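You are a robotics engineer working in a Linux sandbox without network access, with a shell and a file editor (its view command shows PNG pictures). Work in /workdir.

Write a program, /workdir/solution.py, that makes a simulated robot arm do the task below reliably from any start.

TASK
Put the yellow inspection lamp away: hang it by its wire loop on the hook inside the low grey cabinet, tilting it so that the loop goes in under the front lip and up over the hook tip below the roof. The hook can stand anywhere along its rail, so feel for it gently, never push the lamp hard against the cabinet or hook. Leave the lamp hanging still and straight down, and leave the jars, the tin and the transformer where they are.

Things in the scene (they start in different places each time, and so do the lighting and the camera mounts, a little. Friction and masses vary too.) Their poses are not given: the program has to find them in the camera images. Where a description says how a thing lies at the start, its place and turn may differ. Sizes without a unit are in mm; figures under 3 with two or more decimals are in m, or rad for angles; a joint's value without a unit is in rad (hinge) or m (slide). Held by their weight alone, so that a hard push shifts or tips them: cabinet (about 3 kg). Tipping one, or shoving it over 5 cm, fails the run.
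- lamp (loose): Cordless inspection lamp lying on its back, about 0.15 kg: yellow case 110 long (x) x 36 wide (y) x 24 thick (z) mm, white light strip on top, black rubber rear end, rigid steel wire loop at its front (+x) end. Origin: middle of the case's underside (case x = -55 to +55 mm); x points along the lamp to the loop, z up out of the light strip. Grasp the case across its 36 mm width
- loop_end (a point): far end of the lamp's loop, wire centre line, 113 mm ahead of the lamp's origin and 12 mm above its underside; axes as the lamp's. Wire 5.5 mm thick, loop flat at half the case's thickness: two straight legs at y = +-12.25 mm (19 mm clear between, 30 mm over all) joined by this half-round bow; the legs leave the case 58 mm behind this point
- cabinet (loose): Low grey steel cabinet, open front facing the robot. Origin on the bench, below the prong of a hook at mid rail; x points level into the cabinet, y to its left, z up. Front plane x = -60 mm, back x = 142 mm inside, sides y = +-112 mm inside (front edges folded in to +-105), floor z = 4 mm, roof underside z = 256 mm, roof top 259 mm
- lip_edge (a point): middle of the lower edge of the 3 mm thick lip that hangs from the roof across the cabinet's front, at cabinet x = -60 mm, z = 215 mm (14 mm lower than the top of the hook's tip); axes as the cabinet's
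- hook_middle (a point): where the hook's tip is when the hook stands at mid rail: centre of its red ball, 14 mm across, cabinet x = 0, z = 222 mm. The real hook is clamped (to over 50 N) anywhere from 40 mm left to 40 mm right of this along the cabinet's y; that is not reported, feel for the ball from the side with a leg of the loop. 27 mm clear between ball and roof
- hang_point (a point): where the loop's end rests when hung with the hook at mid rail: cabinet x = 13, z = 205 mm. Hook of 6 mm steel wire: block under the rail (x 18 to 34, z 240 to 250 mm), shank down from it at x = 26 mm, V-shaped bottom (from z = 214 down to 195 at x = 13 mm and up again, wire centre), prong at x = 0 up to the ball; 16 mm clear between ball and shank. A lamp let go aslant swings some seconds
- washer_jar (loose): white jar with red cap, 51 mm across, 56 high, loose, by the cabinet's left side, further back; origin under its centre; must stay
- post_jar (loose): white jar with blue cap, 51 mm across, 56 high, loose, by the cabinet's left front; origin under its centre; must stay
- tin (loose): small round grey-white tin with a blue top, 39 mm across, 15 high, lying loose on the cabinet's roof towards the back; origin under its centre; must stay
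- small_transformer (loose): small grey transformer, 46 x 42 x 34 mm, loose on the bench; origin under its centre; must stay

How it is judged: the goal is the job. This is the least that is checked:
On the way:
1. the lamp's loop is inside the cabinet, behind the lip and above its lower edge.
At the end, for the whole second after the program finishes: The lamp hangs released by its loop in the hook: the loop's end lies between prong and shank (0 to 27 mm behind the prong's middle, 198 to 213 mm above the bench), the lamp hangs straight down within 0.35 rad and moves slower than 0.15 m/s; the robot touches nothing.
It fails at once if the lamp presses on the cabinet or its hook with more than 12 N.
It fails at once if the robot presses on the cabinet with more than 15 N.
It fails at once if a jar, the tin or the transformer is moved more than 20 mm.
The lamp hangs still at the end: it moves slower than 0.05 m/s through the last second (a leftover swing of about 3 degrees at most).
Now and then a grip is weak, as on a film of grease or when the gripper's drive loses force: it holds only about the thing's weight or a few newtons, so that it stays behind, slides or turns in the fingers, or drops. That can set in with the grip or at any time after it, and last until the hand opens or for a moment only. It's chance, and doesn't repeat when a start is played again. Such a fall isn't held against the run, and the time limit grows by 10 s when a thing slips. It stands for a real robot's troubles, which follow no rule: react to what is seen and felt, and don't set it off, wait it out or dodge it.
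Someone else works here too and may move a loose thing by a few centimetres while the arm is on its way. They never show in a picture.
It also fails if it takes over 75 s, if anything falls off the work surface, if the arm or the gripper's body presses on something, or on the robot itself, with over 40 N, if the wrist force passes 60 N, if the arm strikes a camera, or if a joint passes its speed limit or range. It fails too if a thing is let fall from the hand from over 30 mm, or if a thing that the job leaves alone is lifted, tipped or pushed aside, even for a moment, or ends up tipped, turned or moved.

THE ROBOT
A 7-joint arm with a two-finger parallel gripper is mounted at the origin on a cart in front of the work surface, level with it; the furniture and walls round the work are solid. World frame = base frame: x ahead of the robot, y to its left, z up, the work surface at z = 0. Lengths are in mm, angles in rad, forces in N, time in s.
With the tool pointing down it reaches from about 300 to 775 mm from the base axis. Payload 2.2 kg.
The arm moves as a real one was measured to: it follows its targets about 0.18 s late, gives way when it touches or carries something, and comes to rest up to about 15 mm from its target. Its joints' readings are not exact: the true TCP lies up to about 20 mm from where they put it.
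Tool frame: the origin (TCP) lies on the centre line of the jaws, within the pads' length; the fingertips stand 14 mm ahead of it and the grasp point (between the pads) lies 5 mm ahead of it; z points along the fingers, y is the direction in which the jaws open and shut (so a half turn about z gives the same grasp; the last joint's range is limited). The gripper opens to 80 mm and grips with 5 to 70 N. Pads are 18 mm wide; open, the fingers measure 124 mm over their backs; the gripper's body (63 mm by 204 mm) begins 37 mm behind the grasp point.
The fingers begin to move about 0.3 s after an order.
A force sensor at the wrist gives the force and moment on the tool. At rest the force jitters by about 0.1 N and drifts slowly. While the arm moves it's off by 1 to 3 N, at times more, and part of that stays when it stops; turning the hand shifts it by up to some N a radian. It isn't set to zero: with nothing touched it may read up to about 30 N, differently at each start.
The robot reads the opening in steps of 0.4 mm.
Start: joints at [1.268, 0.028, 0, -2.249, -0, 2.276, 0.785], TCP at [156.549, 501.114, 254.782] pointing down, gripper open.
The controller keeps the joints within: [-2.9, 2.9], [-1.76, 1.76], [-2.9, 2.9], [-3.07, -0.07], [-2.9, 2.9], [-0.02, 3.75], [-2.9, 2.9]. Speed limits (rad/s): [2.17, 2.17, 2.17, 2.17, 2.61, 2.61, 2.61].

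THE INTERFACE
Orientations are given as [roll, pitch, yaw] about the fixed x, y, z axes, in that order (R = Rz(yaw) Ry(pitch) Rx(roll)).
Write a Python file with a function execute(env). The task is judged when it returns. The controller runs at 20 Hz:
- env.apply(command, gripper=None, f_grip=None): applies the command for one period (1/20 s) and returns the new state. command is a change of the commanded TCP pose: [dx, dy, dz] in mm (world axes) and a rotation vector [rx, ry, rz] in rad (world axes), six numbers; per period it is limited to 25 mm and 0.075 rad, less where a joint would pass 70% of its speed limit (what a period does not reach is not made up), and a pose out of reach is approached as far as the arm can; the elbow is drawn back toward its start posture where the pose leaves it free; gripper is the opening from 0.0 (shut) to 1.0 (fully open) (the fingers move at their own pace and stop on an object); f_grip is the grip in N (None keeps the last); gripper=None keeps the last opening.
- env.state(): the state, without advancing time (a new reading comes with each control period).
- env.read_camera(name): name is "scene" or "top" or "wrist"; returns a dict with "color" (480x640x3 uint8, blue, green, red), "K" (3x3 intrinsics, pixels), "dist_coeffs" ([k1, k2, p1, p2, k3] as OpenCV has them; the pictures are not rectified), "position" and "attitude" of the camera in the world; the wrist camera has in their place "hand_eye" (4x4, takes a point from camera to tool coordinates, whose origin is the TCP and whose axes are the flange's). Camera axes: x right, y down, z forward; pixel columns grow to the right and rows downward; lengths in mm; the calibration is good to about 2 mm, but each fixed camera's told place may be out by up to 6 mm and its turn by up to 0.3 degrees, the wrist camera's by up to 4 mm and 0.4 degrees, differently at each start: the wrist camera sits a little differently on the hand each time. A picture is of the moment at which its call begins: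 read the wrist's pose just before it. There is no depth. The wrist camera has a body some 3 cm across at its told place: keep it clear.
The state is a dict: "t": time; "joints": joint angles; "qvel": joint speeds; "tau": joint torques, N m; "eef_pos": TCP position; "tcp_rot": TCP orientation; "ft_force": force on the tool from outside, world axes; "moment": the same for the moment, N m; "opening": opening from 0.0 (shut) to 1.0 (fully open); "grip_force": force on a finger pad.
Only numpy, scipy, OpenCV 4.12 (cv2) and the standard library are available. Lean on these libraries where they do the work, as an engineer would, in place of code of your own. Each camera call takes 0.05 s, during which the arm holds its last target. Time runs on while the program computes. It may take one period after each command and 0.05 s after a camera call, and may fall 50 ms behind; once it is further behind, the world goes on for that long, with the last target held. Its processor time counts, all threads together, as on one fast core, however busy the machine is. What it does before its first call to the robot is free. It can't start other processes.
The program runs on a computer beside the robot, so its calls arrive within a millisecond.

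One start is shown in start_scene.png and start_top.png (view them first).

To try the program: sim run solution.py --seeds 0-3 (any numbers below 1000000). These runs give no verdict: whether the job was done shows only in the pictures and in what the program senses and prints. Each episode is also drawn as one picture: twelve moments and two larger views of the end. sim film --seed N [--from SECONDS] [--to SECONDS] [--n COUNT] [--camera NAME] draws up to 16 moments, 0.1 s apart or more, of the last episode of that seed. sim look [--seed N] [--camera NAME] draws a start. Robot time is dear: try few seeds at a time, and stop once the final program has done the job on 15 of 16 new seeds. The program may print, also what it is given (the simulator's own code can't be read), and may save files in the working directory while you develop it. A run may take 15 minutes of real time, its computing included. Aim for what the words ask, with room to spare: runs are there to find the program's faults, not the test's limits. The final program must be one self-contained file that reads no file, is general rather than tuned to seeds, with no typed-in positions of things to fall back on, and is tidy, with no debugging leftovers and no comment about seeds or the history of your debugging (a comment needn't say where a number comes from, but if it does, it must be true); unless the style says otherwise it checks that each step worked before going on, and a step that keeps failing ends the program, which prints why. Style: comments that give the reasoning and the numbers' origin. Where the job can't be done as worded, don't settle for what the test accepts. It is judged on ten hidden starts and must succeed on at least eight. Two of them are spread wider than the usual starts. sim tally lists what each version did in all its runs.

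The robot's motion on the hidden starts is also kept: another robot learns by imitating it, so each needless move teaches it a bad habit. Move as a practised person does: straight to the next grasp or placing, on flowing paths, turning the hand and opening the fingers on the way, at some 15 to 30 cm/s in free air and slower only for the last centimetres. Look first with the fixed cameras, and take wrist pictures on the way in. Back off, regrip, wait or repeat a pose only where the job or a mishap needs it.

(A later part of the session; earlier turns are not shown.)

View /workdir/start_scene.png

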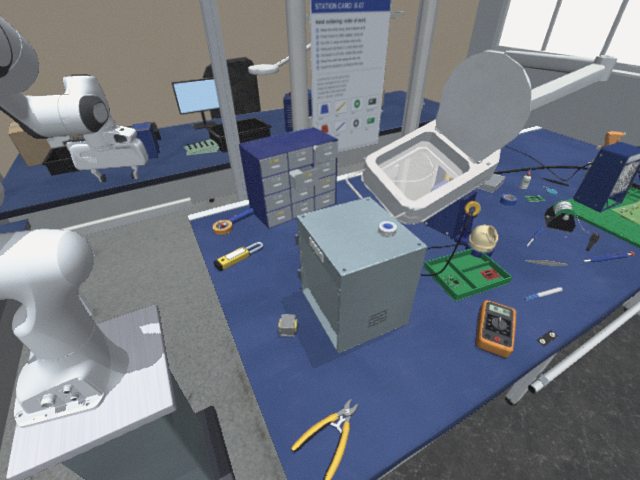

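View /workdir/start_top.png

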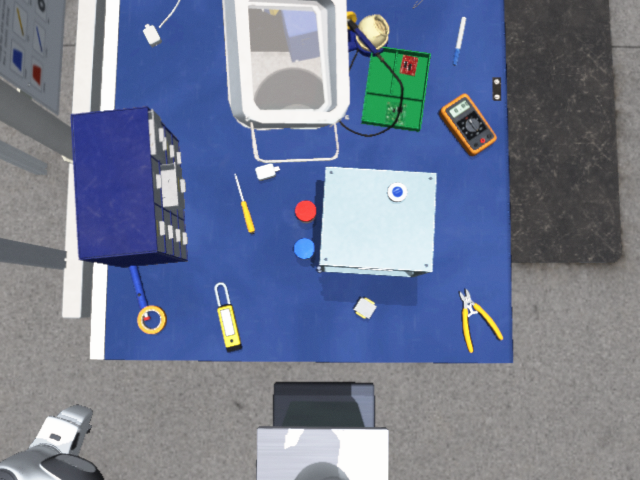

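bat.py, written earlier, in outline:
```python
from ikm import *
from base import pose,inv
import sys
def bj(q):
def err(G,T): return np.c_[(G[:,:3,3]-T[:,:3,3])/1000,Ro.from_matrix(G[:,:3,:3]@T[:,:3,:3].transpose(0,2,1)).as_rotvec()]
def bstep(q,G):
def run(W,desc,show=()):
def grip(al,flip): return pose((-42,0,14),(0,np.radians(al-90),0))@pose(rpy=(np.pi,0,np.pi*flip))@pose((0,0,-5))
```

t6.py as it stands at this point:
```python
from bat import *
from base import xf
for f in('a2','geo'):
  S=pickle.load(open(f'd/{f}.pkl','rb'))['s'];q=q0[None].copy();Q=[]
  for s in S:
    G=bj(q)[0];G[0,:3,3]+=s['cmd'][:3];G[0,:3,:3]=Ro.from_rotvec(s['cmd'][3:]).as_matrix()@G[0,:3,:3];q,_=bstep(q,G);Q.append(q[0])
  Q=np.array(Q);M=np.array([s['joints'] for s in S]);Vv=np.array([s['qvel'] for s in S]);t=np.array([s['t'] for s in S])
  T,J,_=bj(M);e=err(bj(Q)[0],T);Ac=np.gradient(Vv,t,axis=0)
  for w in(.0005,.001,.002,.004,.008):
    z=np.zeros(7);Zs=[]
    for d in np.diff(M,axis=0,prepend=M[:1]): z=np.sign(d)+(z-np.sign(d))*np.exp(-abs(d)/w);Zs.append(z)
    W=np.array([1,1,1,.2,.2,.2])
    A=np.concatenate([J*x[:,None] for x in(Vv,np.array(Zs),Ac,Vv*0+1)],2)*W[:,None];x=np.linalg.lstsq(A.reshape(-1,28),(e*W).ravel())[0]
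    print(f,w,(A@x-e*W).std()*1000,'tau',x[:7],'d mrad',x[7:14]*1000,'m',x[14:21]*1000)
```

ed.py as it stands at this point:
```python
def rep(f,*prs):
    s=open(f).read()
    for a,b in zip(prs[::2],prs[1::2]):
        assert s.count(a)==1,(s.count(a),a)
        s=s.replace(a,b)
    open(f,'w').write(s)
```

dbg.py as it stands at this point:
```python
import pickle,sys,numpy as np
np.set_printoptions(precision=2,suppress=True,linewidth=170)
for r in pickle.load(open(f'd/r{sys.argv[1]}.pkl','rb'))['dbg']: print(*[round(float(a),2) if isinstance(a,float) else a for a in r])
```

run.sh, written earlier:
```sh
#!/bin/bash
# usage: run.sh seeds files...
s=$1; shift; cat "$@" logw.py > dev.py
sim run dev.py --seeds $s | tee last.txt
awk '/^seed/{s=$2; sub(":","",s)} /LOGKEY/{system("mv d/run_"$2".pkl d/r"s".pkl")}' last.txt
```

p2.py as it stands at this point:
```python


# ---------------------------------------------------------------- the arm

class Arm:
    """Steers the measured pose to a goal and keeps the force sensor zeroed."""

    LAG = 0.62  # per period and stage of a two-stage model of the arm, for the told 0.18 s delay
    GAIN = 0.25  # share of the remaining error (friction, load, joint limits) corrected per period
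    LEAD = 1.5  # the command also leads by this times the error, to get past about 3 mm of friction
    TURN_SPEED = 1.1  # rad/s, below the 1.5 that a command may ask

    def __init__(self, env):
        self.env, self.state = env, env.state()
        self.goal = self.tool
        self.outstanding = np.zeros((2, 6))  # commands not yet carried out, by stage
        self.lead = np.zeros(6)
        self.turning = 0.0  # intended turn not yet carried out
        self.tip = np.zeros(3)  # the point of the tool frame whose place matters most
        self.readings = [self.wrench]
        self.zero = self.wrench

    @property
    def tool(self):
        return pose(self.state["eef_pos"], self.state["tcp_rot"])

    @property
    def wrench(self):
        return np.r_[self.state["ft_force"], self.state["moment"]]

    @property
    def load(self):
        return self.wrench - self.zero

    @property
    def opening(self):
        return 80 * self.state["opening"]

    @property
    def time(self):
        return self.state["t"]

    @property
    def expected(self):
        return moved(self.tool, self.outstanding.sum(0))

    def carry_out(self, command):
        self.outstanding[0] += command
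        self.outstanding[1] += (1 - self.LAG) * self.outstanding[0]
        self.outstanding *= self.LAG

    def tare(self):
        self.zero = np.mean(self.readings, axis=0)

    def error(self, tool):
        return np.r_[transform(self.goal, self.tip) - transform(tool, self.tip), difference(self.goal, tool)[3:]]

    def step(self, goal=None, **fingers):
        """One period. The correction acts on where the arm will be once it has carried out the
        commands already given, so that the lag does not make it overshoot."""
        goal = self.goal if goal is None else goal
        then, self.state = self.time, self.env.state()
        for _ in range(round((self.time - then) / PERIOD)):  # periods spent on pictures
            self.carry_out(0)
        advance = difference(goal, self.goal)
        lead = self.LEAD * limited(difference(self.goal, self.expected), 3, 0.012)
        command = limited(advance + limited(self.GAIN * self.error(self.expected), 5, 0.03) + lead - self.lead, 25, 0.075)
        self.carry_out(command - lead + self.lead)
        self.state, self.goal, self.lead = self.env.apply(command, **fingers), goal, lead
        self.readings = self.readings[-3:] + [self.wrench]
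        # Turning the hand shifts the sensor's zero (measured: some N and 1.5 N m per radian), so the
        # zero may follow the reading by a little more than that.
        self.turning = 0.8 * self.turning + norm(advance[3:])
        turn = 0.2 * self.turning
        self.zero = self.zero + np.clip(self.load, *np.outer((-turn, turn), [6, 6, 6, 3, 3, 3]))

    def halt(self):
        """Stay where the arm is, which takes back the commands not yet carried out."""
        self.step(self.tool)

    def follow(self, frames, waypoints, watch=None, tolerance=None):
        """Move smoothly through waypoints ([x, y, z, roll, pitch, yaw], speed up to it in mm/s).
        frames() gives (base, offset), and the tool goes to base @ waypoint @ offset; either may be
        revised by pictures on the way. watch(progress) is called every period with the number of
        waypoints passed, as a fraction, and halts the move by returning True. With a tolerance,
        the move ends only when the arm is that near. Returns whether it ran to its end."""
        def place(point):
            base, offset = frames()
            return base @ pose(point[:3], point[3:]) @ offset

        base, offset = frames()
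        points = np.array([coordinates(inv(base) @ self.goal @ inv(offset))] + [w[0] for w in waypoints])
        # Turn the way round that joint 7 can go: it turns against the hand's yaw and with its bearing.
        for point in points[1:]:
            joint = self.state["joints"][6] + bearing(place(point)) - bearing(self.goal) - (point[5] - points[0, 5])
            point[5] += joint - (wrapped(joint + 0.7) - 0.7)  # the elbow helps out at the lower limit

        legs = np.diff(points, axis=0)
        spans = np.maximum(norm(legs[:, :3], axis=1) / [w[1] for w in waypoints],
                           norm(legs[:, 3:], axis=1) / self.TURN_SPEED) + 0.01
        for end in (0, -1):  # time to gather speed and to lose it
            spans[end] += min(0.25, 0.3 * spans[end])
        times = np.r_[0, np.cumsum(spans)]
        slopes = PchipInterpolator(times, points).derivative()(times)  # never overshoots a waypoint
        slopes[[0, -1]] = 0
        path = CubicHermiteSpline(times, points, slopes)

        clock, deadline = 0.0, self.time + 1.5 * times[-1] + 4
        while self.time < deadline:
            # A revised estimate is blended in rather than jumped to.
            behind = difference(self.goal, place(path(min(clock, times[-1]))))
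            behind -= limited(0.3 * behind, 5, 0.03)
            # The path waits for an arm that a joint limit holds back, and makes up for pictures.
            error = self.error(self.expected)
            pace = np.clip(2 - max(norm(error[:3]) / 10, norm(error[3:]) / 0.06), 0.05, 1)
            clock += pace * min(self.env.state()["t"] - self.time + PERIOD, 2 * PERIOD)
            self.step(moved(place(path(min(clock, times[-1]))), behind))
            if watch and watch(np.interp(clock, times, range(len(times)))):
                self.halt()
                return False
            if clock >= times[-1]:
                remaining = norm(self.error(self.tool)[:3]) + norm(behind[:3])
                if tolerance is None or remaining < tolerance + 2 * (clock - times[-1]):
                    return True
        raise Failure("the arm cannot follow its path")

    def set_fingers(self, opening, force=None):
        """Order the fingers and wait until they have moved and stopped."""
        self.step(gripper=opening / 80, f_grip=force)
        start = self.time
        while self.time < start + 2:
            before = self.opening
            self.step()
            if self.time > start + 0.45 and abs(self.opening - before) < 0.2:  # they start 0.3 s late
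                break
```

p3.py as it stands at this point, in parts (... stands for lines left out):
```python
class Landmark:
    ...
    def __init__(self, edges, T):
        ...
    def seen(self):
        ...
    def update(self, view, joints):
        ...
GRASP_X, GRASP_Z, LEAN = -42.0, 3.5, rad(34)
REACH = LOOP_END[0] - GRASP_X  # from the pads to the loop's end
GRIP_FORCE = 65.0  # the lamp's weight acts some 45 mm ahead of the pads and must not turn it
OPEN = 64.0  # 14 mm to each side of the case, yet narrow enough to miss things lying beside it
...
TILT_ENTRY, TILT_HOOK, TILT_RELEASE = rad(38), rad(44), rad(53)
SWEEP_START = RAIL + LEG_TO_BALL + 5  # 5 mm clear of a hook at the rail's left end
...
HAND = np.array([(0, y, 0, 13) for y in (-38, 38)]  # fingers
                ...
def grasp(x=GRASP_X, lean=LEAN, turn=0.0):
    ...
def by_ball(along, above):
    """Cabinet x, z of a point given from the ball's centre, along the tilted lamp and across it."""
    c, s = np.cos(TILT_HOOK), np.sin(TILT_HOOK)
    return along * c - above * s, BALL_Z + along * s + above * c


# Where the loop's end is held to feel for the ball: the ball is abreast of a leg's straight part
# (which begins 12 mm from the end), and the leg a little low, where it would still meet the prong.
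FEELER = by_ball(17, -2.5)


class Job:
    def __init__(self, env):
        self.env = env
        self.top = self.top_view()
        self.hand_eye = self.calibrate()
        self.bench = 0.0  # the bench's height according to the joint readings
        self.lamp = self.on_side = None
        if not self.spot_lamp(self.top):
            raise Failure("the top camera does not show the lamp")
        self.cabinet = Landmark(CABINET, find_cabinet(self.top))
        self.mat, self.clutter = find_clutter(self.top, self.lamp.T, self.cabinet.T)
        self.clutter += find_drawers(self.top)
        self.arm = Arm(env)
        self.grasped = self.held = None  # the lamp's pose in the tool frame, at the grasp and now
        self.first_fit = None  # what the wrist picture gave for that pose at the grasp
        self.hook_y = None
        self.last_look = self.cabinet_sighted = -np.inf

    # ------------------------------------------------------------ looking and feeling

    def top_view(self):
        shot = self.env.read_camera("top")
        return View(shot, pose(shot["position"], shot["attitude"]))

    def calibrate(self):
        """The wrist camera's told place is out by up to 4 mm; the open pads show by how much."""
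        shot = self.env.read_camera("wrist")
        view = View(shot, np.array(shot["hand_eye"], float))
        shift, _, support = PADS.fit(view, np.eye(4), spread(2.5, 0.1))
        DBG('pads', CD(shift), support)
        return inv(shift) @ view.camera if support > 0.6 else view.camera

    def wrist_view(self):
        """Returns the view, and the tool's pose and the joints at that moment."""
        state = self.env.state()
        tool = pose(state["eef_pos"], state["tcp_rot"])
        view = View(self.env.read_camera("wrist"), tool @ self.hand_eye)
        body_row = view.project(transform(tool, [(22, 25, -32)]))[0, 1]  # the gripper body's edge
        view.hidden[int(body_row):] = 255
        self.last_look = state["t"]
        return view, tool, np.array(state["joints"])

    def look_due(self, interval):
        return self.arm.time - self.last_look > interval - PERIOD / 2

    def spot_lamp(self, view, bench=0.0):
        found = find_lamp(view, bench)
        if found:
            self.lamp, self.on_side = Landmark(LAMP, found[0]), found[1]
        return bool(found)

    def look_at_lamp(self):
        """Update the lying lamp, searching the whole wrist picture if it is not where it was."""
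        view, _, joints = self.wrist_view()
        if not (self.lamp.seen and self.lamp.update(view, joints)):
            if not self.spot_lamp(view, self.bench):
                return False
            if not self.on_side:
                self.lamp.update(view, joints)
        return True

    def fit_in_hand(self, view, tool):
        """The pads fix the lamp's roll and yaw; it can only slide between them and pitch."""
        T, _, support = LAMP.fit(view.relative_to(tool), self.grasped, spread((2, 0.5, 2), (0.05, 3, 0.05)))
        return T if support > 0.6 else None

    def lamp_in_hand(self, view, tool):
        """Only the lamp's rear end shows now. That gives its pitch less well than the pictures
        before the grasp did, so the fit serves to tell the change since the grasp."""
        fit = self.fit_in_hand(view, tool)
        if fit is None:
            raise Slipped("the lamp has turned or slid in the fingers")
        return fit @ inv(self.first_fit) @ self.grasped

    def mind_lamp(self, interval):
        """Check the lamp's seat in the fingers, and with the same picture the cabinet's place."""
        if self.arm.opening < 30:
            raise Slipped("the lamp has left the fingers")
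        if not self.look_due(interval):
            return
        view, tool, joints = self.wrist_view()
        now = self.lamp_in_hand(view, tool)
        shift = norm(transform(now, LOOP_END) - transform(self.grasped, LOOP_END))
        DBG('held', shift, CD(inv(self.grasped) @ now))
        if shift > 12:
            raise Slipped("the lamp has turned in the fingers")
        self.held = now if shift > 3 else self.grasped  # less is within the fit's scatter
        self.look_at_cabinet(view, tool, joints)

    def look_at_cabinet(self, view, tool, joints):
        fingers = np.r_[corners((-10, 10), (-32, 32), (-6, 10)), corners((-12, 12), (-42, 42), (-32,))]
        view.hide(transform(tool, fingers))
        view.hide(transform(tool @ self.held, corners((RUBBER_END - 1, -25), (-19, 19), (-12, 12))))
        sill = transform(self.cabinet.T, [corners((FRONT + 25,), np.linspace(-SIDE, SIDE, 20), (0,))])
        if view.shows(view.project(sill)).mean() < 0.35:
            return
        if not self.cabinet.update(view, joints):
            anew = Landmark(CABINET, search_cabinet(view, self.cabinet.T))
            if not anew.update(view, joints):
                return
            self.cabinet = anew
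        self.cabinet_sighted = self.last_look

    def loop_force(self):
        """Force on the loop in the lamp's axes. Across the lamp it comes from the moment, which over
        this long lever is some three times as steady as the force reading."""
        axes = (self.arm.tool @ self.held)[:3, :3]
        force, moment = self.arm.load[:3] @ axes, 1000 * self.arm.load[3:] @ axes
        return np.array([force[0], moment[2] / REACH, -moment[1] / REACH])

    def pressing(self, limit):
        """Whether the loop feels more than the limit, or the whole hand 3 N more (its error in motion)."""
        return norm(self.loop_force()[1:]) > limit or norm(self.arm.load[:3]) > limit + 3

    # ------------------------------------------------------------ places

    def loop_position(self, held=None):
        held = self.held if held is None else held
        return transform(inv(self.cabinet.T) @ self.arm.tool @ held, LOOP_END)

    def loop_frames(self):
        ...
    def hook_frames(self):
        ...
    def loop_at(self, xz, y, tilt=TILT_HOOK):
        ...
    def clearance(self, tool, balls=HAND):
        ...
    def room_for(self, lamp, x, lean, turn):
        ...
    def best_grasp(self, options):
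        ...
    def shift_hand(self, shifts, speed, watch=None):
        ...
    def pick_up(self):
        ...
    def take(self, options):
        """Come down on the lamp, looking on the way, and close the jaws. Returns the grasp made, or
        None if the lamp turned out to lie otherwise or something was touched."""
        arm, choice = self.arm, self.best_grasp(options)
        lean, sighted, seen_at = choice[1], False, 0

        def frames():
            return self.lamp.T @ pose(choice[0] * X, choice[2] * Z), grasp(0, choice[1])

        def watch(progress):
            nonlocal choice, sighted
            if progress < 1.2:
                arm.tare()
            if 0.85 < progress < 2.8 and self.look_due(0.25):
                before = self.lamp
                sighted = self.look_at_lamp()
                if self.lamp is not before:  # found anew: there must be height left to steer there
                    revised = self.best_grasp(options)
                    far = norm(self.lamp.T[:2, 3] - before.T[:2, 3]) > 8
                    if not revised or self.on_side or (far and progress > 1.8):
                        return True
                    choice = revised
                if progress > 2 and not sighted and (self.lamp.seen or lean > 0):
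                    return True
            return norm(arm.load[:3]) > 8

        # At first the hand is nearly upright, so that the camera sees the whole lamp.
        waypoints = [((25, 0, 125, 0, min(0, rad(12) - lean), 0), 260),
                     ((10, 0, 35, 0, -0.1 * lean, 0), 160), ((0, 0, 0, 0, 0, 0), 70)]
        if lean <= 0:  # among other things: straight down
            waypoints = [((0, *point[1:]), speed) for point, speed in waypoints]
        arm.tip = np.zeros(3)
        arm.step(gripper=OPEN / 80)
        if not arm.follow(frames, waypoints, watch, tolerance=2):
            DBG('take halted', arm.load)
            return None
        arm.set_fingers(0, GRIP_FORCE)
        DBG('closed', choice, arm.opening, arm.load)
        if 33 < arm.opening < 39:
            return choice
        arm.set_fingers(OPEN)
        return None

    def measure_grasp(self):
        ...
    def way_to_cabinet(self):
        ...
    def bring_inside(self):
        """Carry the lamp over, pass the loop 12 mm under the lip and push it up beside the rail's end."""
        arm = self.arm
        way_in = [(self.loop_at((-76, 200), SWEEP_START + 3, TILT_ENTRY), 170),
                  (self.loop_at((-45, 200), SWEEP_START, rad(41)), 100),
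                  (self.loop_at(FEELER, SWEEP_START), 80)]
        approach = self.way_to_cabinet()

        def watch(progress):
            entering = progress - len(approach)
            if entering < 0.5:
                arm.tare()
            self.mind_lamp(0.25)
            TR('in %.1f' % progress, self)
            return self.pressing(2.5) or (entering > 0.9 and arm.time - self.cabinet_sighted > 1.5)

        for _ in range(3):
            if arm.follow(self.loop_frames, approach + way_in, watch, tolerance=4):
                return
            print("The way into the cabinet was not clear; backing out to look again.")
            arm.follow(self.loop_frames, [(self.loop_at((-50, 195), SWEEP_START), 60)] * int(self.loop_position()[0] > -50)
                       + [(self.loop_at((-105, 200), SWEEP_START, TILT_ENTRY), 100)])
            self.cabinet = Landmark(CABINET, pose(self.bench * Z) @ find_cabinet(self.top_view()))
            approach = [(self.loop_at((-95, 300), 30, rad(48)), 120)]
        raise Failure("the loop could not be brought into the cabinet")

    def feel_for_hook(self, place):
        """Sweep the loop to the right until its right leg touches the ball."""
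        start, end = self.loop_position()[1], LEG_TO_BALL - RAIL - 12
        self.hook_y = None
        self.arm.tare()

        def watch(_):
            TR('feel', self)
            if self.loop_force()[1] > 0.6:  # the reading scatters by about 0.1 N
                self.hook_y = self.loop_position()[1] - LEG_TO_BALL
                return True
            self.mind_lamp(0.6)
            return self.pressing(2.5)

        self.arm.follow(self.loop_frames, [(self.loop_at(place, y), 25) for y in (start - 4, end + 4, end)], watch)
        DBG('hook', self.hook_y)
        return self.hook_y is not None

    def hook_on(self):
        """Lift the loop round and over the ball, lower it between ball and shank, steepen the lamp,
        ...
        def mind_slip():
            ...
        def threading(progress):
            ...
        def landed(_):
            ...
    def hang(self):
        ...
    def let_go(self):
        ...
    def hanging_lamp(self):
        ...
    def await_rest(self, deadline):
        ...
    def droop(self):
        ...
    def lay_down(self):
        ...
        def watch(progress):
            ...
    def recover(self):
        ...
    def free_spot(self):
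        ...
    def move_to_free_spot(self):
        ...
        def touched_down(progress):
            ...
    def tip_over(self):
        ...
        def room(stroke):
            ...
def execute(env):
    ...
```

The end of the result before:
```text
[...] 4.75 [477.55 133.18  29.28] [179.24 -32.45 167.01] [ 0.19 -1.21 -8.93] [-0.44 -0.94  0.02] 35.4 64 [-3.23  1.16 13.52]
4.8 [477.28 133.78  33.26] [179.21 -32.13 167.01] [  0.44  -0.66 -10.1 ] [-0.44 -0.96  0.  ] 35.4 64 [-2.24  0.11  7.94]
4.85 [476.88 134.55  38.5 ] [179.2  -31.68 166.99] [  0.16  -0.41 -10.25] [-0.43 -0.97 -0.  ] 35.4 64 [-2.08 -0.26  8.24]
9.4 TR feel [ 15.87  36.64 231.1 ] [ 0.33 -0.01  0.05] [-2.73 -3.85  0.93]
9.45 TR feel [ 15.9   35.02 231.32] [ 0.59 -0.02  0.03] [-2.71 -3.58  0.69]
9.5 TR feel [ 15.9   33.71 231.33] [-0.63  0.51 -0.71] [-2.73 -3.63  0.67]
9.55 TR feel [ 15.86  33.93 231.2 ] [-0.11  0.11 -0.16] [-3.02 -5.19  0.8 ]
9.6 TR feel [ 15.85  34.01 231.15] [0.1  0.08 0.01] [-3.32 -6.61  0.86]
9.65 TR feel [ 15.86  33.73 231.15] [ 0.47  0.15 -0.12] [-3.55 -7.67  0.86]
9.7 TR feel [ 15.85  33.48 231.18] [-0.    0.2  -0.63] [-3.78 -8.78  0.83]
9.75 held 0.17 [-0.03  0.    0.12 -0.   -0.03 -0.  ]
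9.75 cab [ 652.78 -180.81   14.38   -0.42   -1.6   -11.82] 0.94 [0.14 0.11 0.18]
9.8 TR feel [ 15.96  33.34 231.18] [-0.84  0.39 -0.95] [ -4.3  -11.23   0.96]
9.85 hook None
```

```bash
cd /workdir; cp d/r2.pkl d/b2.pkl; cat > t6.py <<'E'
from bat import *
from scipy.optimize import least_squares as ls
from scipy.signal import lfilter
D=[]
for f in('a2','b2','geo'):
  S=pickle.load(open(f'd/{f}.pkl','rb'))['s'];t=np.array([s['t'] for s in S]);k=np.round((t-t[0])/.05).astype(int)
  q=q0[None].copy();Q=np.zeros((k[-1]+1,7))
  for s,kk in zip(S,k):
    G=bj(q)[0];G[0,:3,3]+=s['cmd'][:3];G[0,:3,:3]=Ro.from_rotvec(s['cmd'][3:]).as_matrix()@G[0,:3,:3];q,_=bstep(q,G);Q[kk:]=q[0]
  n=(t<{'a2':15,'b2':9.4,'geo':5}[f]).sum()
  D.append((Q[:k[n-1]+1],k[:n],np.array([s['joints'] for s in S])[:n]))
def sim(p,Q,x0):
  m,tau,d,dl,off=p.reshape(5,7);x=x0.copy();v=0*x;X=[];h=.01;N=len(Q)
  tt=np.arange(1,5*N+1)*h;U=np.stack([np.interp(tt-dl[j],np.arange(N+1)*.05,np.r_[q0[j],Q[:,j]]) for j in range(7)],1)+off
  for i,u in enumerate(U):
    vn=(v+(u-x)/m*h);v=np.sign(vn)*np.maximum(0,abs(vn)-d/m*h)/(1+tau/m*h);x=x+v*h
    if i%5==4:X.append(x)
  return np.array(X)
f=lambda p:np.concatenate([(sim(p,Q,M[0])[k]-M) for Q,k,M in D]).ravel()
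p0=np.repeat([.008,.14,.006,.02,0],7)
r=ls(f,p0,x_scale=np.repeat([.005,.05,.005,.02,.005],7),diff_step=None,bounds=(np.repeat([.0002,0,0,-.05,-1],7),np.inf),max_nfev=25);print((r.x*1000).reshape(5,7),r.fun.reshape(-1,7).std(0)*1000);np.save('d/dyn.npy',r.x)
S=pickle.load(open('d/b2.pkl','rb'))['s']
for a,b in((9.2,10.1),(14.1,15)):
  W=np.array([np.r_[s['ft_force'],s['moment']] for s in S if a<s['t']<b]);W-=W.mean(0);v=np.linalg.svd(W*[1,1,1,10,10,10])[2][0]/[1,1,1,10,10,10];print(v/v[1]*[1,1,1,1e3,1e3,1e3])
E
OMP_NUM_THREADS=1 python3 t6.py
```

```text
[[  0.26  13.43  34.54   4.21  10.18   0.23   6.55]
 [228.42 191.59 162.56 157.79 162.79 127.75 181.56]
 [ 14.49  22.73   5.87  22.78  19.86  14.72  27.06]
 [ 29.99  46.76  11.63  99.58  24.09  79.84  28.27]
 [-10.14  10.6   -9.75   4.3   -4.26  -0.99   4.31]] [16.11  4.81 18.46  6.34  9.89  6.63 12.66]
[ -0.06   1.    -0.09 114.74   6.76 132.42]
[  0.01   1.    -0.05 114.1    1.88 124.2 ]
```

```bash
cd /workdir; cat > t6.py <<'E'
import pickle,numpy as np
from scipy.optimize import least_squares as ls
from scipy.signal import lfilter
from scipy.spatial.transform import Rotation as Ro
np.set_printoptions(precision=2,suppress=True,linewidth=190)
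D=[]
for f in('a2','b2','geo','a5'):
  S=pickle.load(open(f'd/{f}.pkl','rb'))['s'];S=[s for s in S if s['t']<{'a2':15,'b2':9.4,'geo':5,'a5':11}[f]];t=np.array([s['t'] for s in S]);k=np.round((t-t[0])/.05).astype(int)
  U=np.zeros((k[-1]+1,6));U[k]=[s['cmd'] for s in S];R=Ro.from_euler('xyz',[s['tcp_rot'] for s in S])
  X=np.c_[[s['eef_pos']-S[0]['eef_pos'] for s in S],np.r_[[[0,0,0]],np.cumsum((R[1:]*R[:-1].inv()).as_rotvec(),0)]];D.append((U.cumsum(0),k,X))
def sim(p,U):
  a,b,d,g=p[:4];x=np.zeros(U.shape[1]);v=0*x;X=[];up=0*x
  for u in U:
    vn=b*v+a*(g*u+(1-g)*up-x);v=np.sign(vn)*np.maximum(0,abs(vn)-a*d);x=x+v;X.append(x);up=u
  return np.array(X)
for nm,c,sc in(('x',[0],1),('y',[1],1),('z',[2],1),('xyz',[0,1,2],1),('rot',[3,4,5],200)):
 for fr in(0,1):
  def f(p): return np.concatenate([lfilter([1,-1],[1,-.9],sim(p*[1,1,fr,1],U[:,c]*sc)[k]-X[:,c]*sc,axis=0).ravel() for U,k,X in D])
  r=ls(f,[.15,.5,2,.5]);print(nm,fr,r.x,r.fun.std().round(2),sim(r.x*[1,1,0,1],np.ones((16,1))).ravel())
E
python3 t6.py
```

```text
x 0 [ 0.01  0.71  2.   33.4 ] 4.75 [0.24 0.42 0.55 0.64 0.71 0.77 0.81 0.83 0.86 0.87 0.89 0.9  0.9  0.91 0.92 0.92]
x 1 [ 0.02  0.65  6.08 16.18] 4.67 [0.28 0.47 0.6  0.7  0.76 0.81 0.84 0.87 0.89 0.9  0.91 0.92 0.93 0.93 0.94 0.94]
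y 0 [ 0.15  0.58  0.19 -0.72] 2.21 [-0.1  -0.    0.2   0.43  0.65  0.83  0.96  1.04  1.08  1.09  1.08  1.07  1.05  1.03  1.02  1.  ]
y 1 [ 0.14  0.59  2.3  -0.5 ] 2.2 [-0.07  0.04  0.24  0.46  0.67  0.83  0.96  1.03  1.08  1.09  1.09  1.07  1.05  1.03  1.02  1.01]
z 0 [ 0.16  0.46  2.   -1.01] 2.18 [-0.16 -0.05  0.16  0.39  0.59  0.74  0.86  0.93  0.97  1.    1.01  1.01  1.01  1.01  1.01  1.01]
z 1 [ 0.15  0.51  2.09 -0.84] 2.08 [-0.13 -0.02  0.18  0.41  0.61  0.77  0.89  0.96  1.01  1.03  1.03  1.03  1.03  1.02  1.01  1.01]
xyz 0 [ 0.17  0.43  2.   -0.45] 3.82 [-0.08  0.07  0.3   0.51  0.69  0.82  0.9   0.95  0.99  1.    1.01  1.01  1.01  1.01  1.    1.  ]
xyz 1 [0.15 0.5  4.33 0.02] 3.65 [0.   0.15 0.35 0.54 0.71 0.83 0.92 0.98 1.01 1.02 1.03 1.02 1.02 1.01 1.01 1.01]
rot 0 [ 0.27 -0.16  2.   -0.18] 1.9 [-0.05  0.24  0.4   0.54  0.64  0.72  0.78  0.83  0.87  0.9   0.92  0.94  0.95  0.96  0.97  0.98]
rot 1 [ 0.27 -0.15  1.92 -0.  ] 1.81 [-0.    0.27  0.42  0.56  0.66  0.73  0.79  0.84  0.88  0.9   0.93  0.94  0.96  0.97  0.97  0.98]
scipy/optimize/_lsq/trf.py:527: RuntimeWarning: overflow encountered in dot
  cost_new = 0.5 * np.dot(f_new, f_new)
```

```bash
cd /workdir; cat > t7.py <<'E'
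import numpy as np,itertools
from scipy.interpolate import PchipInterpolator as P
ref=P([-1,0,1.2,1.9,2.6,4,4.5,5,6,8,9,12,14],[250,250,125,35,0,0,8,0,-10,-10,-8,50,50]);t=np.arange(0,14,.05);r=ref(t)
W=np.array([1,.88,.72,.53,.36,.22,.12,.06,.02])
def sim(kp,ki,vs,a,b,d):
    x=u=r[0];v=0;H=np.zeros(9);po=0;X=[];C=[]
    for k in range(1,len(t)):
        e=r[k-1]-(x+W@H);f=1/(1+abs(W@H)/vs);p=f*kp*np.clip(e,-3,3);c=r[k]-r[k-1]+ki*e*max(f,.3);u0=u;u+=c+p-po;po=p;H=np.r_[c,H[:-1]];C.append(u)
        vn=b*v+a*(u0-x);v=np.sign(vn)*max(0,abs(vn)-a*d);x+=v;X.append(x)
    e=np.array(X)-ref(t[1:]-.19);return e[55:].std(),abs(e[55:]).max(),min(X[:78]),np.diff(C,2).std()
R=[]
for c in itertools.product([0,1.5,2,3,4],[.15,.25,.4,.6,.9],[10,25,1000]):
    z=np.array([sim(*c,*p) for p in[(.11,.6,2),(.12,.55,4),(.14,.5,8),(.25,0,2),(.1,.63,1)]]);R.append((z[:,0].mean().round(2),c,z[:,1].round(1),z[:,2].round(1),z[:,3].mean().round(2)))
for x in sorted(R,key=lambda x:x[0])[:14]+[x for x in R if x[1]==(1.5,.25,1000)]:print(*x)
E
python3 t7.py
```

```text
0.63 (4, 0.15, 1000) [1.4 2.4 3.8 1.7 1. ] [ 0.3  0.2 -0.5 -0.2  0.2] 0.81
0.65 (4, 0.25, 1000) [1.6 2.7 4.9 1.9 0.9] [ 0.2  0.2  0.3 -0.5  0.2] 0.76
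0.66 (4, 0.15, 25) [1.3 2.7 5.1 1.9 0.9] [ 0.2  0.3  0.5 -0.   0.2] 0.41
0.68 (4, 0.25, 25) [1.5 2.9 5.5 1.9 0.9] [ 0.2  0.2  0.3 -0.2  0.2] 0.38
0.71 (4, 0.4, 25) [1.5 3.  5.8 2.  0.9] [ 0.2  0.1  0.2 -0.3  0.2] 0.37
0.71 (4, 0.4, 1000) [1.6 2.9 5.4 2.2 1. ] [ 0.2  0.1  0.2 -2.2  0.2] 1.09
0.73 (4, 0.25, 10) [1.5 3.2 6.1 2.  0.8] [ 0.2  0.2  0.3 -0.2  0.2] 0.28
0.74 (3, 0.15, 1000) [1.4 3.  5.9 2.1 0.8] [ 0.3  0.2  0.5 -0.1  0.2] 0.32
0.74 (3, 0.25, 1000) [1.5 3.1 6.1 2.  0.8] [ 0.2  0.1  0.3 -0.3  0.2] 0.31
0.74 (4, 0.15, 10) [1.4 3.  5.8 2.  0.8] [ 0.3  0.3  0.6 -0.   0.2] 0.31
0.74 (4, 0.4, 10) [1.6 3.4 6.4 1.9 0.9] [ 0.2  0.1  0.2 -0.3  0.2] 0.27
0.74 (4, 0.6, 25) [1.6 3.2 6.1 2.  0.9] [ 0.1  0.1  0.1 -0.4  0.2] 0.34
0.75 (4, 0.6, 1000) [1.6 3.  5.8 2.6 1. ] [ 0.1  0.1  0.1 -2.6  0.2] 1.45
0.76 (3, 0.4, 1000) [1.6 3.3 6.2 2.  0.9] [ 0.2  0.1  0.1 -0.4  0.2] 0.29
0.97 (1.5, 0.25, 1000) [2.3 4.3 7.9 2.4 1.2] [ 0.2  0.1  0.2 -0.5  0.3] 0.2
```

```bash
cd /workdir; cat > p2.py <<'E'


# ---------------------------------------------------------------- the arm

class Arm:
    """Steers the measured pose to a goal and keeps the force sensor zeroed."""

    # Share of a command not yet carried out after 1, 2, ... periods (from recorded moves).
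    OUTSTANDING = np.array([1, 0.88, 0.72, 0.53, 0.36, 0.22, 0.12, 0.06, 0.02])
    # Friction, load and joint limits leave an error of several mm. Each period takes back GAIN of
    # it, and the command leads by LEAD times it, so that a stuck joint comes free soon.
    GAIN, LEAD = 0.25, 3.0
    TURN_SPEED = 1.05  # rad/s on average; the peak stays within what a command and joint 7 allow

    def __init__(self, env):
        self.env, self.state = env, env.state()
        self.goal = self.tool
        self.tip = np.zeros(3)  # the point of the tool frame whose place matters most
        self.commands = np.zeros((len(self.OUTSTANDING), 6))  # the latest first
        self.lead = np.zeros(6)
        self.turning = 0.0  # intended turn not yet carried out
        self.readings = [self.wrench]
        self.zero = self.wrench

    @property
    def tool(self):
        return pose(self.state["eef_pos"], self.state["tcp_rot"])

    @property
    def expected(self):
        """Where the tool will be once it has carried out the commands already given."""
        return moved(self.tool, self.OUTSTANDING @ self.commands)

    @property
    def wrench(self):
        return np.r_[self.state["ft_force"], self.state["moment"]]

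    @property
    def load(self):
        return self.wrench - self.zero

    @property
    def opening(self):
        return 80 * self.state["opening"]

    @property
    def time(self):
        return self.state["t"]

    def tare(self):
        self.zero = np.mean(self.readings, axis=0)

    def error(self, tool):
        return np.r_[transform(self.goal, self.tip) - transform(tool, self.tip), difference(self.goal, tool)[3:]]

    def step(self, goal=None, **fingers):
        """One period. The correction acts on the expected pose, so that the arm's lag does not make
        it overshoot, and is eased in fast moves, where the expectation is less exact."""
        goal = self.goal if goal is None else goal
        then, self.state = self.time, self.env.state()
        for _ in range(round((self.time - then) / PERIOD)):  # periods spent on pictures
            self.commands = np.vstack([np.zeros(6), self.commands[:-1]])
        under_way = self.OUTSTANDING @ self.commands
        ease = 1 / (1 + norm(under_way[:3]) / 20 + norm(under_way[3:]) / 0.1)
        advance = difference(goal, self.goal)
        correction = max(ease, 0.4) * self.GAIN * limited(self.error(self.expected), 20, 0.12)
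        lead = ease * self.LEAD * limited(difference(self.goal, self.expected), 3, 0.012)
        command = limited(advance + correction + lead - self.lead, 25, 0.075)
        self.state, self.goal, self.lead = self.env.apply(command, **fingers), goal, lead
        self.commands = np.vstack([command, self.commands[:-1]])

        # Turning the hand shifts the sensor's zero (measured: some N and 1.5 N m per radian), so the
        # zero may follow the reading by a little more than that.
        self.readings = self.readings[-2:] + [self.wrench]
        self.turning = 0.8 * self.turning + norm(advance[3:])
        slack = 0.2 * self.turning * np.repeat([5, 2], 3)
        self.zero = self.zero + np.clip(self.load, -slack, slack)

    def halt(self):
        """Stay where the arm is, which takes back the commands not yet carried out."""
        self.step(self.tool)

    def plan(self, place, start, waypoints):
        """A smooth path through the waypoints that never overshoots one, and the times they are passed."""
        points = np.array([start] + [point for point, _ in waypoints], float)
        # Turn the way round that joint 7 can go: it turns against the hand's yaw and with its bearing.
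        # The range is shifted down by 0.7 because the elbow helps out at the lower limit.
        joint = np.array([bearing(place(point)) for point in points]) - points[:, 5]
        joint += self.state["joints"][6] - joint[0]
        reachable = np.r_[joint[0], wrapped(joint[1:] + 0.7) - 0.7]
        points[:, 5] += joint - reachable

        legs = np.diff(points, axis=0)
        turns = np.maximum(norm(legs[:, 3:], axis=1), 0.9 * np.abs(np.diff(reachable)))
        spans = np.maximum(norm(legs[:, :3], axis=1) / [speed for _, speed in waypoints], turns / self.TURN_SPEED)
        for end in (0, -1):  # time to gather speed and to lose it
            spans[end] += min(0.25, 0.3 * spans[end])
        times = np.r_[0, np.cumsum(spans + 0.01)]
        slopes = PchipInterpolator(times, points).derivative()(times)
        slopes[[0, -1]] = 0
        return CubicHermiteSpline(times, points, slopes), times

    def follow(self, frames, waypoints, watch=None, tolerance=None):
        """Move through waypoints, each ([x, y, z, roll, pitch, yaw], speed up to it in mm/s).
        frames() gives (base, offset), and the tool goes to base @ waypoint @ offset; either may be
        revised by pictures on the way. watch(progress) is called every period with the number of
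        waypoints passed, as a fraction, and halts the move by returning True. With a tolerance,
        the move ends only when the arm is about that near. Returns whether it ran to its end."""
        def place(point):
            base, offset = frames()
            return base @ pose(point[:3], point[3:]) @ offset

        base, offset = frames()
        path, times = self.plan(place, coordinates(inv(base) @ self.goal @ inv(offset)), waypoints)
        clock, deadline = 0.0, self.env.state()["t"] + 1.5 * times[-1] + 5
        while self.time < deadline:
            # A revised estimate is blended in rather than jumped to.
            behind = difference(self.goal, place(path(min(clock, times[-1]))))
            behind -= limited(0.3 * behind, 5, 0.03)
            # The path waits for an arm that a joint limit holds back, and makes up half a picture's time.
            error = self.error(self.expected)
            pace = np.clip(2 - max(norm(error[:3]) / 15, norm(error[3:]) / 0.07), 0.05, 1)
            clock += pace * PERIOD * (1.5 if self.env.state()["t"] > self.time else 1)
            self.step(moved(place(path(min(clock, times[-1]))), behind))
            if watch and watch(np.interp(clock, times, range(len(times)))):
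                self.halt()
                return False
            if clock >= times[-1]:
                remaining = norm(self.error(self.tool)[:3]) + norm(behind[:3])
                if tolerance is None or remaining < tolerance + 2 * (clock - times[-1]):
                    return True
        raise Failure("the arm cannot follow its path")

    def set_fingers(self, opening, force=None):
        """Order the fingers and wait until they have moved and stopped."""
        self.step(gripper=opening / 80, f_grip=force)
        start = self.time
        while self.time < start + 2:
            before = self.opening
            self.step()
            if self.time > start + 0.4 and abs(self.opening - before) < 0.2:  # they start 0.3 s late
                break
E
python3 - <<'E'
from ed import rep
s=open('p3.py').read();a=s.index('    def loop_force');b=s.index('    # ------------------------------------------------------------ places')
open('p3.py','w').write(s[:a]+'''    def loop_force(self):
        """Force on the loop in the cabinet's axes, worked out from the moment, which over this lever
        is some three times as steady as the force reading. It lacks the part along the lever."""
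        sensor = -205 * Z  # the moment is about this point of the tool frame (measured by touches)
        lever = self.arm.tool[:3, :3] @ (transform(self.held, LOOP_END - 10 * X) - sensor) / 1000
        return np.cross(self.arm.load[3:], lever) / (lever @ lever) @ self.cabinet.T[:3, :3]

    def pressing(self, limit):
        """Whether the loop feels more than the limit, or the hand 2 N more (its error in motion)."""
        return norm(self.loop_force()) > limit or norm(self.arm.load[:3]) > limit + 2

'''+s[b:])
rep('p3.py','(-76, 200)','(-76, 195)','(-45, 200)','(-45, 196)','loop 12 mm under','loop 16 mm under','lean, sighted, seen_at = choice[1], False, 0','lean = choice[1]','nonlocal choice, sighted','nonlocal choice','[(self.loop_at(place, y), 25)','[(self.loop_at(place, y), 22)')
E
./run.sh 2 p1.py p2.py p3.py; python3 dbg.py 2 | grep -v 'held\|cab' | awk '!/TR feel|TR in|swing/||NR%4==0'
```

```text
seed 2: stopped at 29.10 s: the program stopped with an error, or used up its computing time (29.1 s)
  peaks (forces smoothed over 0.04 s; joint_speed as a share of its limit): {'wrist_N': 3.02, 'joint_speed': 0.66}; upsets: ['lamp was moved 19 mm at 2.2 s']
  printed:
    Traceback (most recent call last):
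      File "/workdir/dev.py", line 1184, in execute
        pickle.dump(L,open(f'/workdir/d/run_{k}.pkl','wb'));print('LOGKEY',k)
        ~~~~~~~~~~~^^^^^^^^^^^^^^^^^^^^^^^^^^^^^^^^^^^^^^^^
    OSError: [Errno 27] File too large
    The lamp hangs still on the hook.
seed 2 drawn, picture: /workdir/pics/film_12_2.png
1 run
0.1 pads [-1.74  0.22 -0.28 -0.08  0.    0.07] 0.89
2.1 lamp [516.67 126.86  18.87   0.67  -1.38 -13.58] 0.94 [0.83 0.39 1.24]
2.35 lamp [515.39 125.29  19.05   0.6   -1.54 -13.58] 0.96 [0.37 0.13 0.68]
2.6 lamp [513.76 124.61  19.07   0.42  -1.41 -13.55] 0.99 [0.22 0.07 0.51]
2.85 lamp [513.24 123.72  19.09   0.35  -1.46 -13.63] 0.98 [0.21 0.08 0.8 ]
3.1 lamp [512.94 123.44  17.76   0.46  -1.25 -13.6 ] 1.0 [0.14 0.12 0.67]
3.35 lamp [512.57 123.46  18.32   0.52  -1.14 -13.61] 1.0 [0.13 0.12 0.61]
4.4 closed (-42.0, np.float64(0.5934119456780721), 0) 35.39 [ 0.47  0.33 -1.33 -0.01 -0.14 -0.02]
4.45 grasp [-2.55  0.    2.65 -0.   -0.2   0.  ] [-1.83  0.1   1.61  0.   -0.2  -0.  ] [-1.81  0.28  0.36  0.    0.92 -0.01]
4.6 TR in 0.3 [-81.72 259.03  14.59] [0.21 0.07 0.21] [-5.69 -1.27 14.82]
4.85 TR in 0.7 [-82.56 259.32  33.63] [-0.2  -0.05  0.03] [-10.39  -0.52  33.2 ]
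5.1 TR in 1.1 [-88.17 260.22  81.2 ] [ 1.27 -0.06 -0.34] [-7.51 -3.64 29.27]
5.35 TR in 1.4 [-89.72 250.02 127.83] [-0.38 -0.09 -0.59] [ -9.3  -18.07  49.7 ]
5.6 TR in 1.8 [-87.59 219.34 196.31] [ 0.55 -0.03 -1.32] [-13.33 -25.97  41.5 ]
5.85 TR in 2.2 [-98.14 175.03 248.18] [-0.28  0.04 -0.83] [ -1.04 -22.09  -1.59]
6.1 TR in 2.5 [-109.24  143.86  235.79] [-1.09 -0.57 -0.22] [  9.35 -38.74 -15.24]
6.35 TR in 2.9 [-97.37  94.32 219.1 ] [-0.45  0.4  -0.29] [ 13.59 -23.01 -17.74]
6.6 TR in 3.6 [-84.61  68.75 201.51] [-1.16  0.26 -0.31] [24.35 -5.18 -0.72]
6.85 TR in 4.1 [-56.79  72.89 204.82] [ 1.22 -0.34 -0.05] [18.09 -9.54 -3.69]
7.1 TR in 4.3 [-28.92  64.68 198.35] [ 0.13  0.22 -0.32] [11.79 -0.45  9.1 ]
7.35 TR in 4.6 [-11.42  69.69 211.38] [-0.82 -0.31 -0.12] [ 9.33 -4.88  7.08]
7.6 TR in 4.8 [  3.7   64.43 220.42] [ 0.62  0.09 -0.38] [7.11 0.84 7.19]
7.85 TR in 5.0 [ 12.83  68.77 228.61] [-0.28 -0.24 -0.06] [ 1.02 -2.    3.34]
8.1 TR feel [ 14.84  67.07 230.46] [ 1.18  0.   -0.03] [-1.6  -3.18  1.54]
8.3 TR feel [ 15.    63.22 230.44] [-0.09  0.01 -0.09] [-1.81 -3.42  1.55]
8.5 TR feel [ 15.12  58.54 230.2 ] [ 0.32 -0.02 -0.11] [-1.88 -3.14  1.79]
8.75 TR feel [ 15.37  53.02 230.1 ] [ 0.05 -0.02 -0.05] [-2.17 -3.46  1.94]
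8.95 TR feel [ 15.39  47.42 229.75] [-0.41 -0.01 -0.03] [-2.11 -2.87  2.25]
9.2 TR feel [ 15.72  41.52 229.98] [-0.27  0.04 -0.02] [-2.39 -3.44  2.18]
9.4 TR feel [ 15.87  36.64 231.1 ] [ 0.33 -0.01  0.05] [-2.73 -3.85  0.93]
9.6 TR feel [ 15.85  34.01 231.15] [0.1  0.08 0.01] [-3.32 -6.61  0.86]
9.85 hook None
12.7 TR feel [ 17.59  68.85 222.51] [ 0.11 -0.08 -0.11] [ 0.03 -2.81  0.58]
12.9 TR feel [ 17.97  64.13 222.33] [-0.63 -0.    0.03] [-0.05 -2.02  0.78]
13.1 TR feel [ 18.62  61.18 222.83] [-0.01 -0.1  -0.03] [-0.93 -3.34  0.28]
13.35 TR feel [ 18.84  55.87 222.38] [-0.56 -0.03  0.  ] [-1.22 -3.82  0.72]
13.55 TR feel [ 18.96  51.04 222.31] [-0.56  0.03 -0.03] [-1.41 -4.    0.8 ]
13.8 TR feel [ 19.4   45.36 222.29] [-0.19  0.04 -0.01] [-1.72 -4.52  0.89]
14.0 TR feel [ 19.4   40.27 222.2 ] [-0.7  -0.01  0.01] [-1.99 -4.84  0.92]
14.2 TR feel [ 19.34  34.06 222.11] [-0.12  0.04 -0.03] [-1.82 -4.09  0.99]
14.45 TR feel [ 19.54  29.95 222.13] [-0.35 -0.06 -0.24] [-2.44 -6.71  1.06]
14.65 TR feel [ 19.47  29.08 222.06] [-0.82  0.17 -0.89] [ -3.42 -11.23   1.12]
14.7 hook None
mv: cannot stat 'd/run_.pkl': No such file or directory
```

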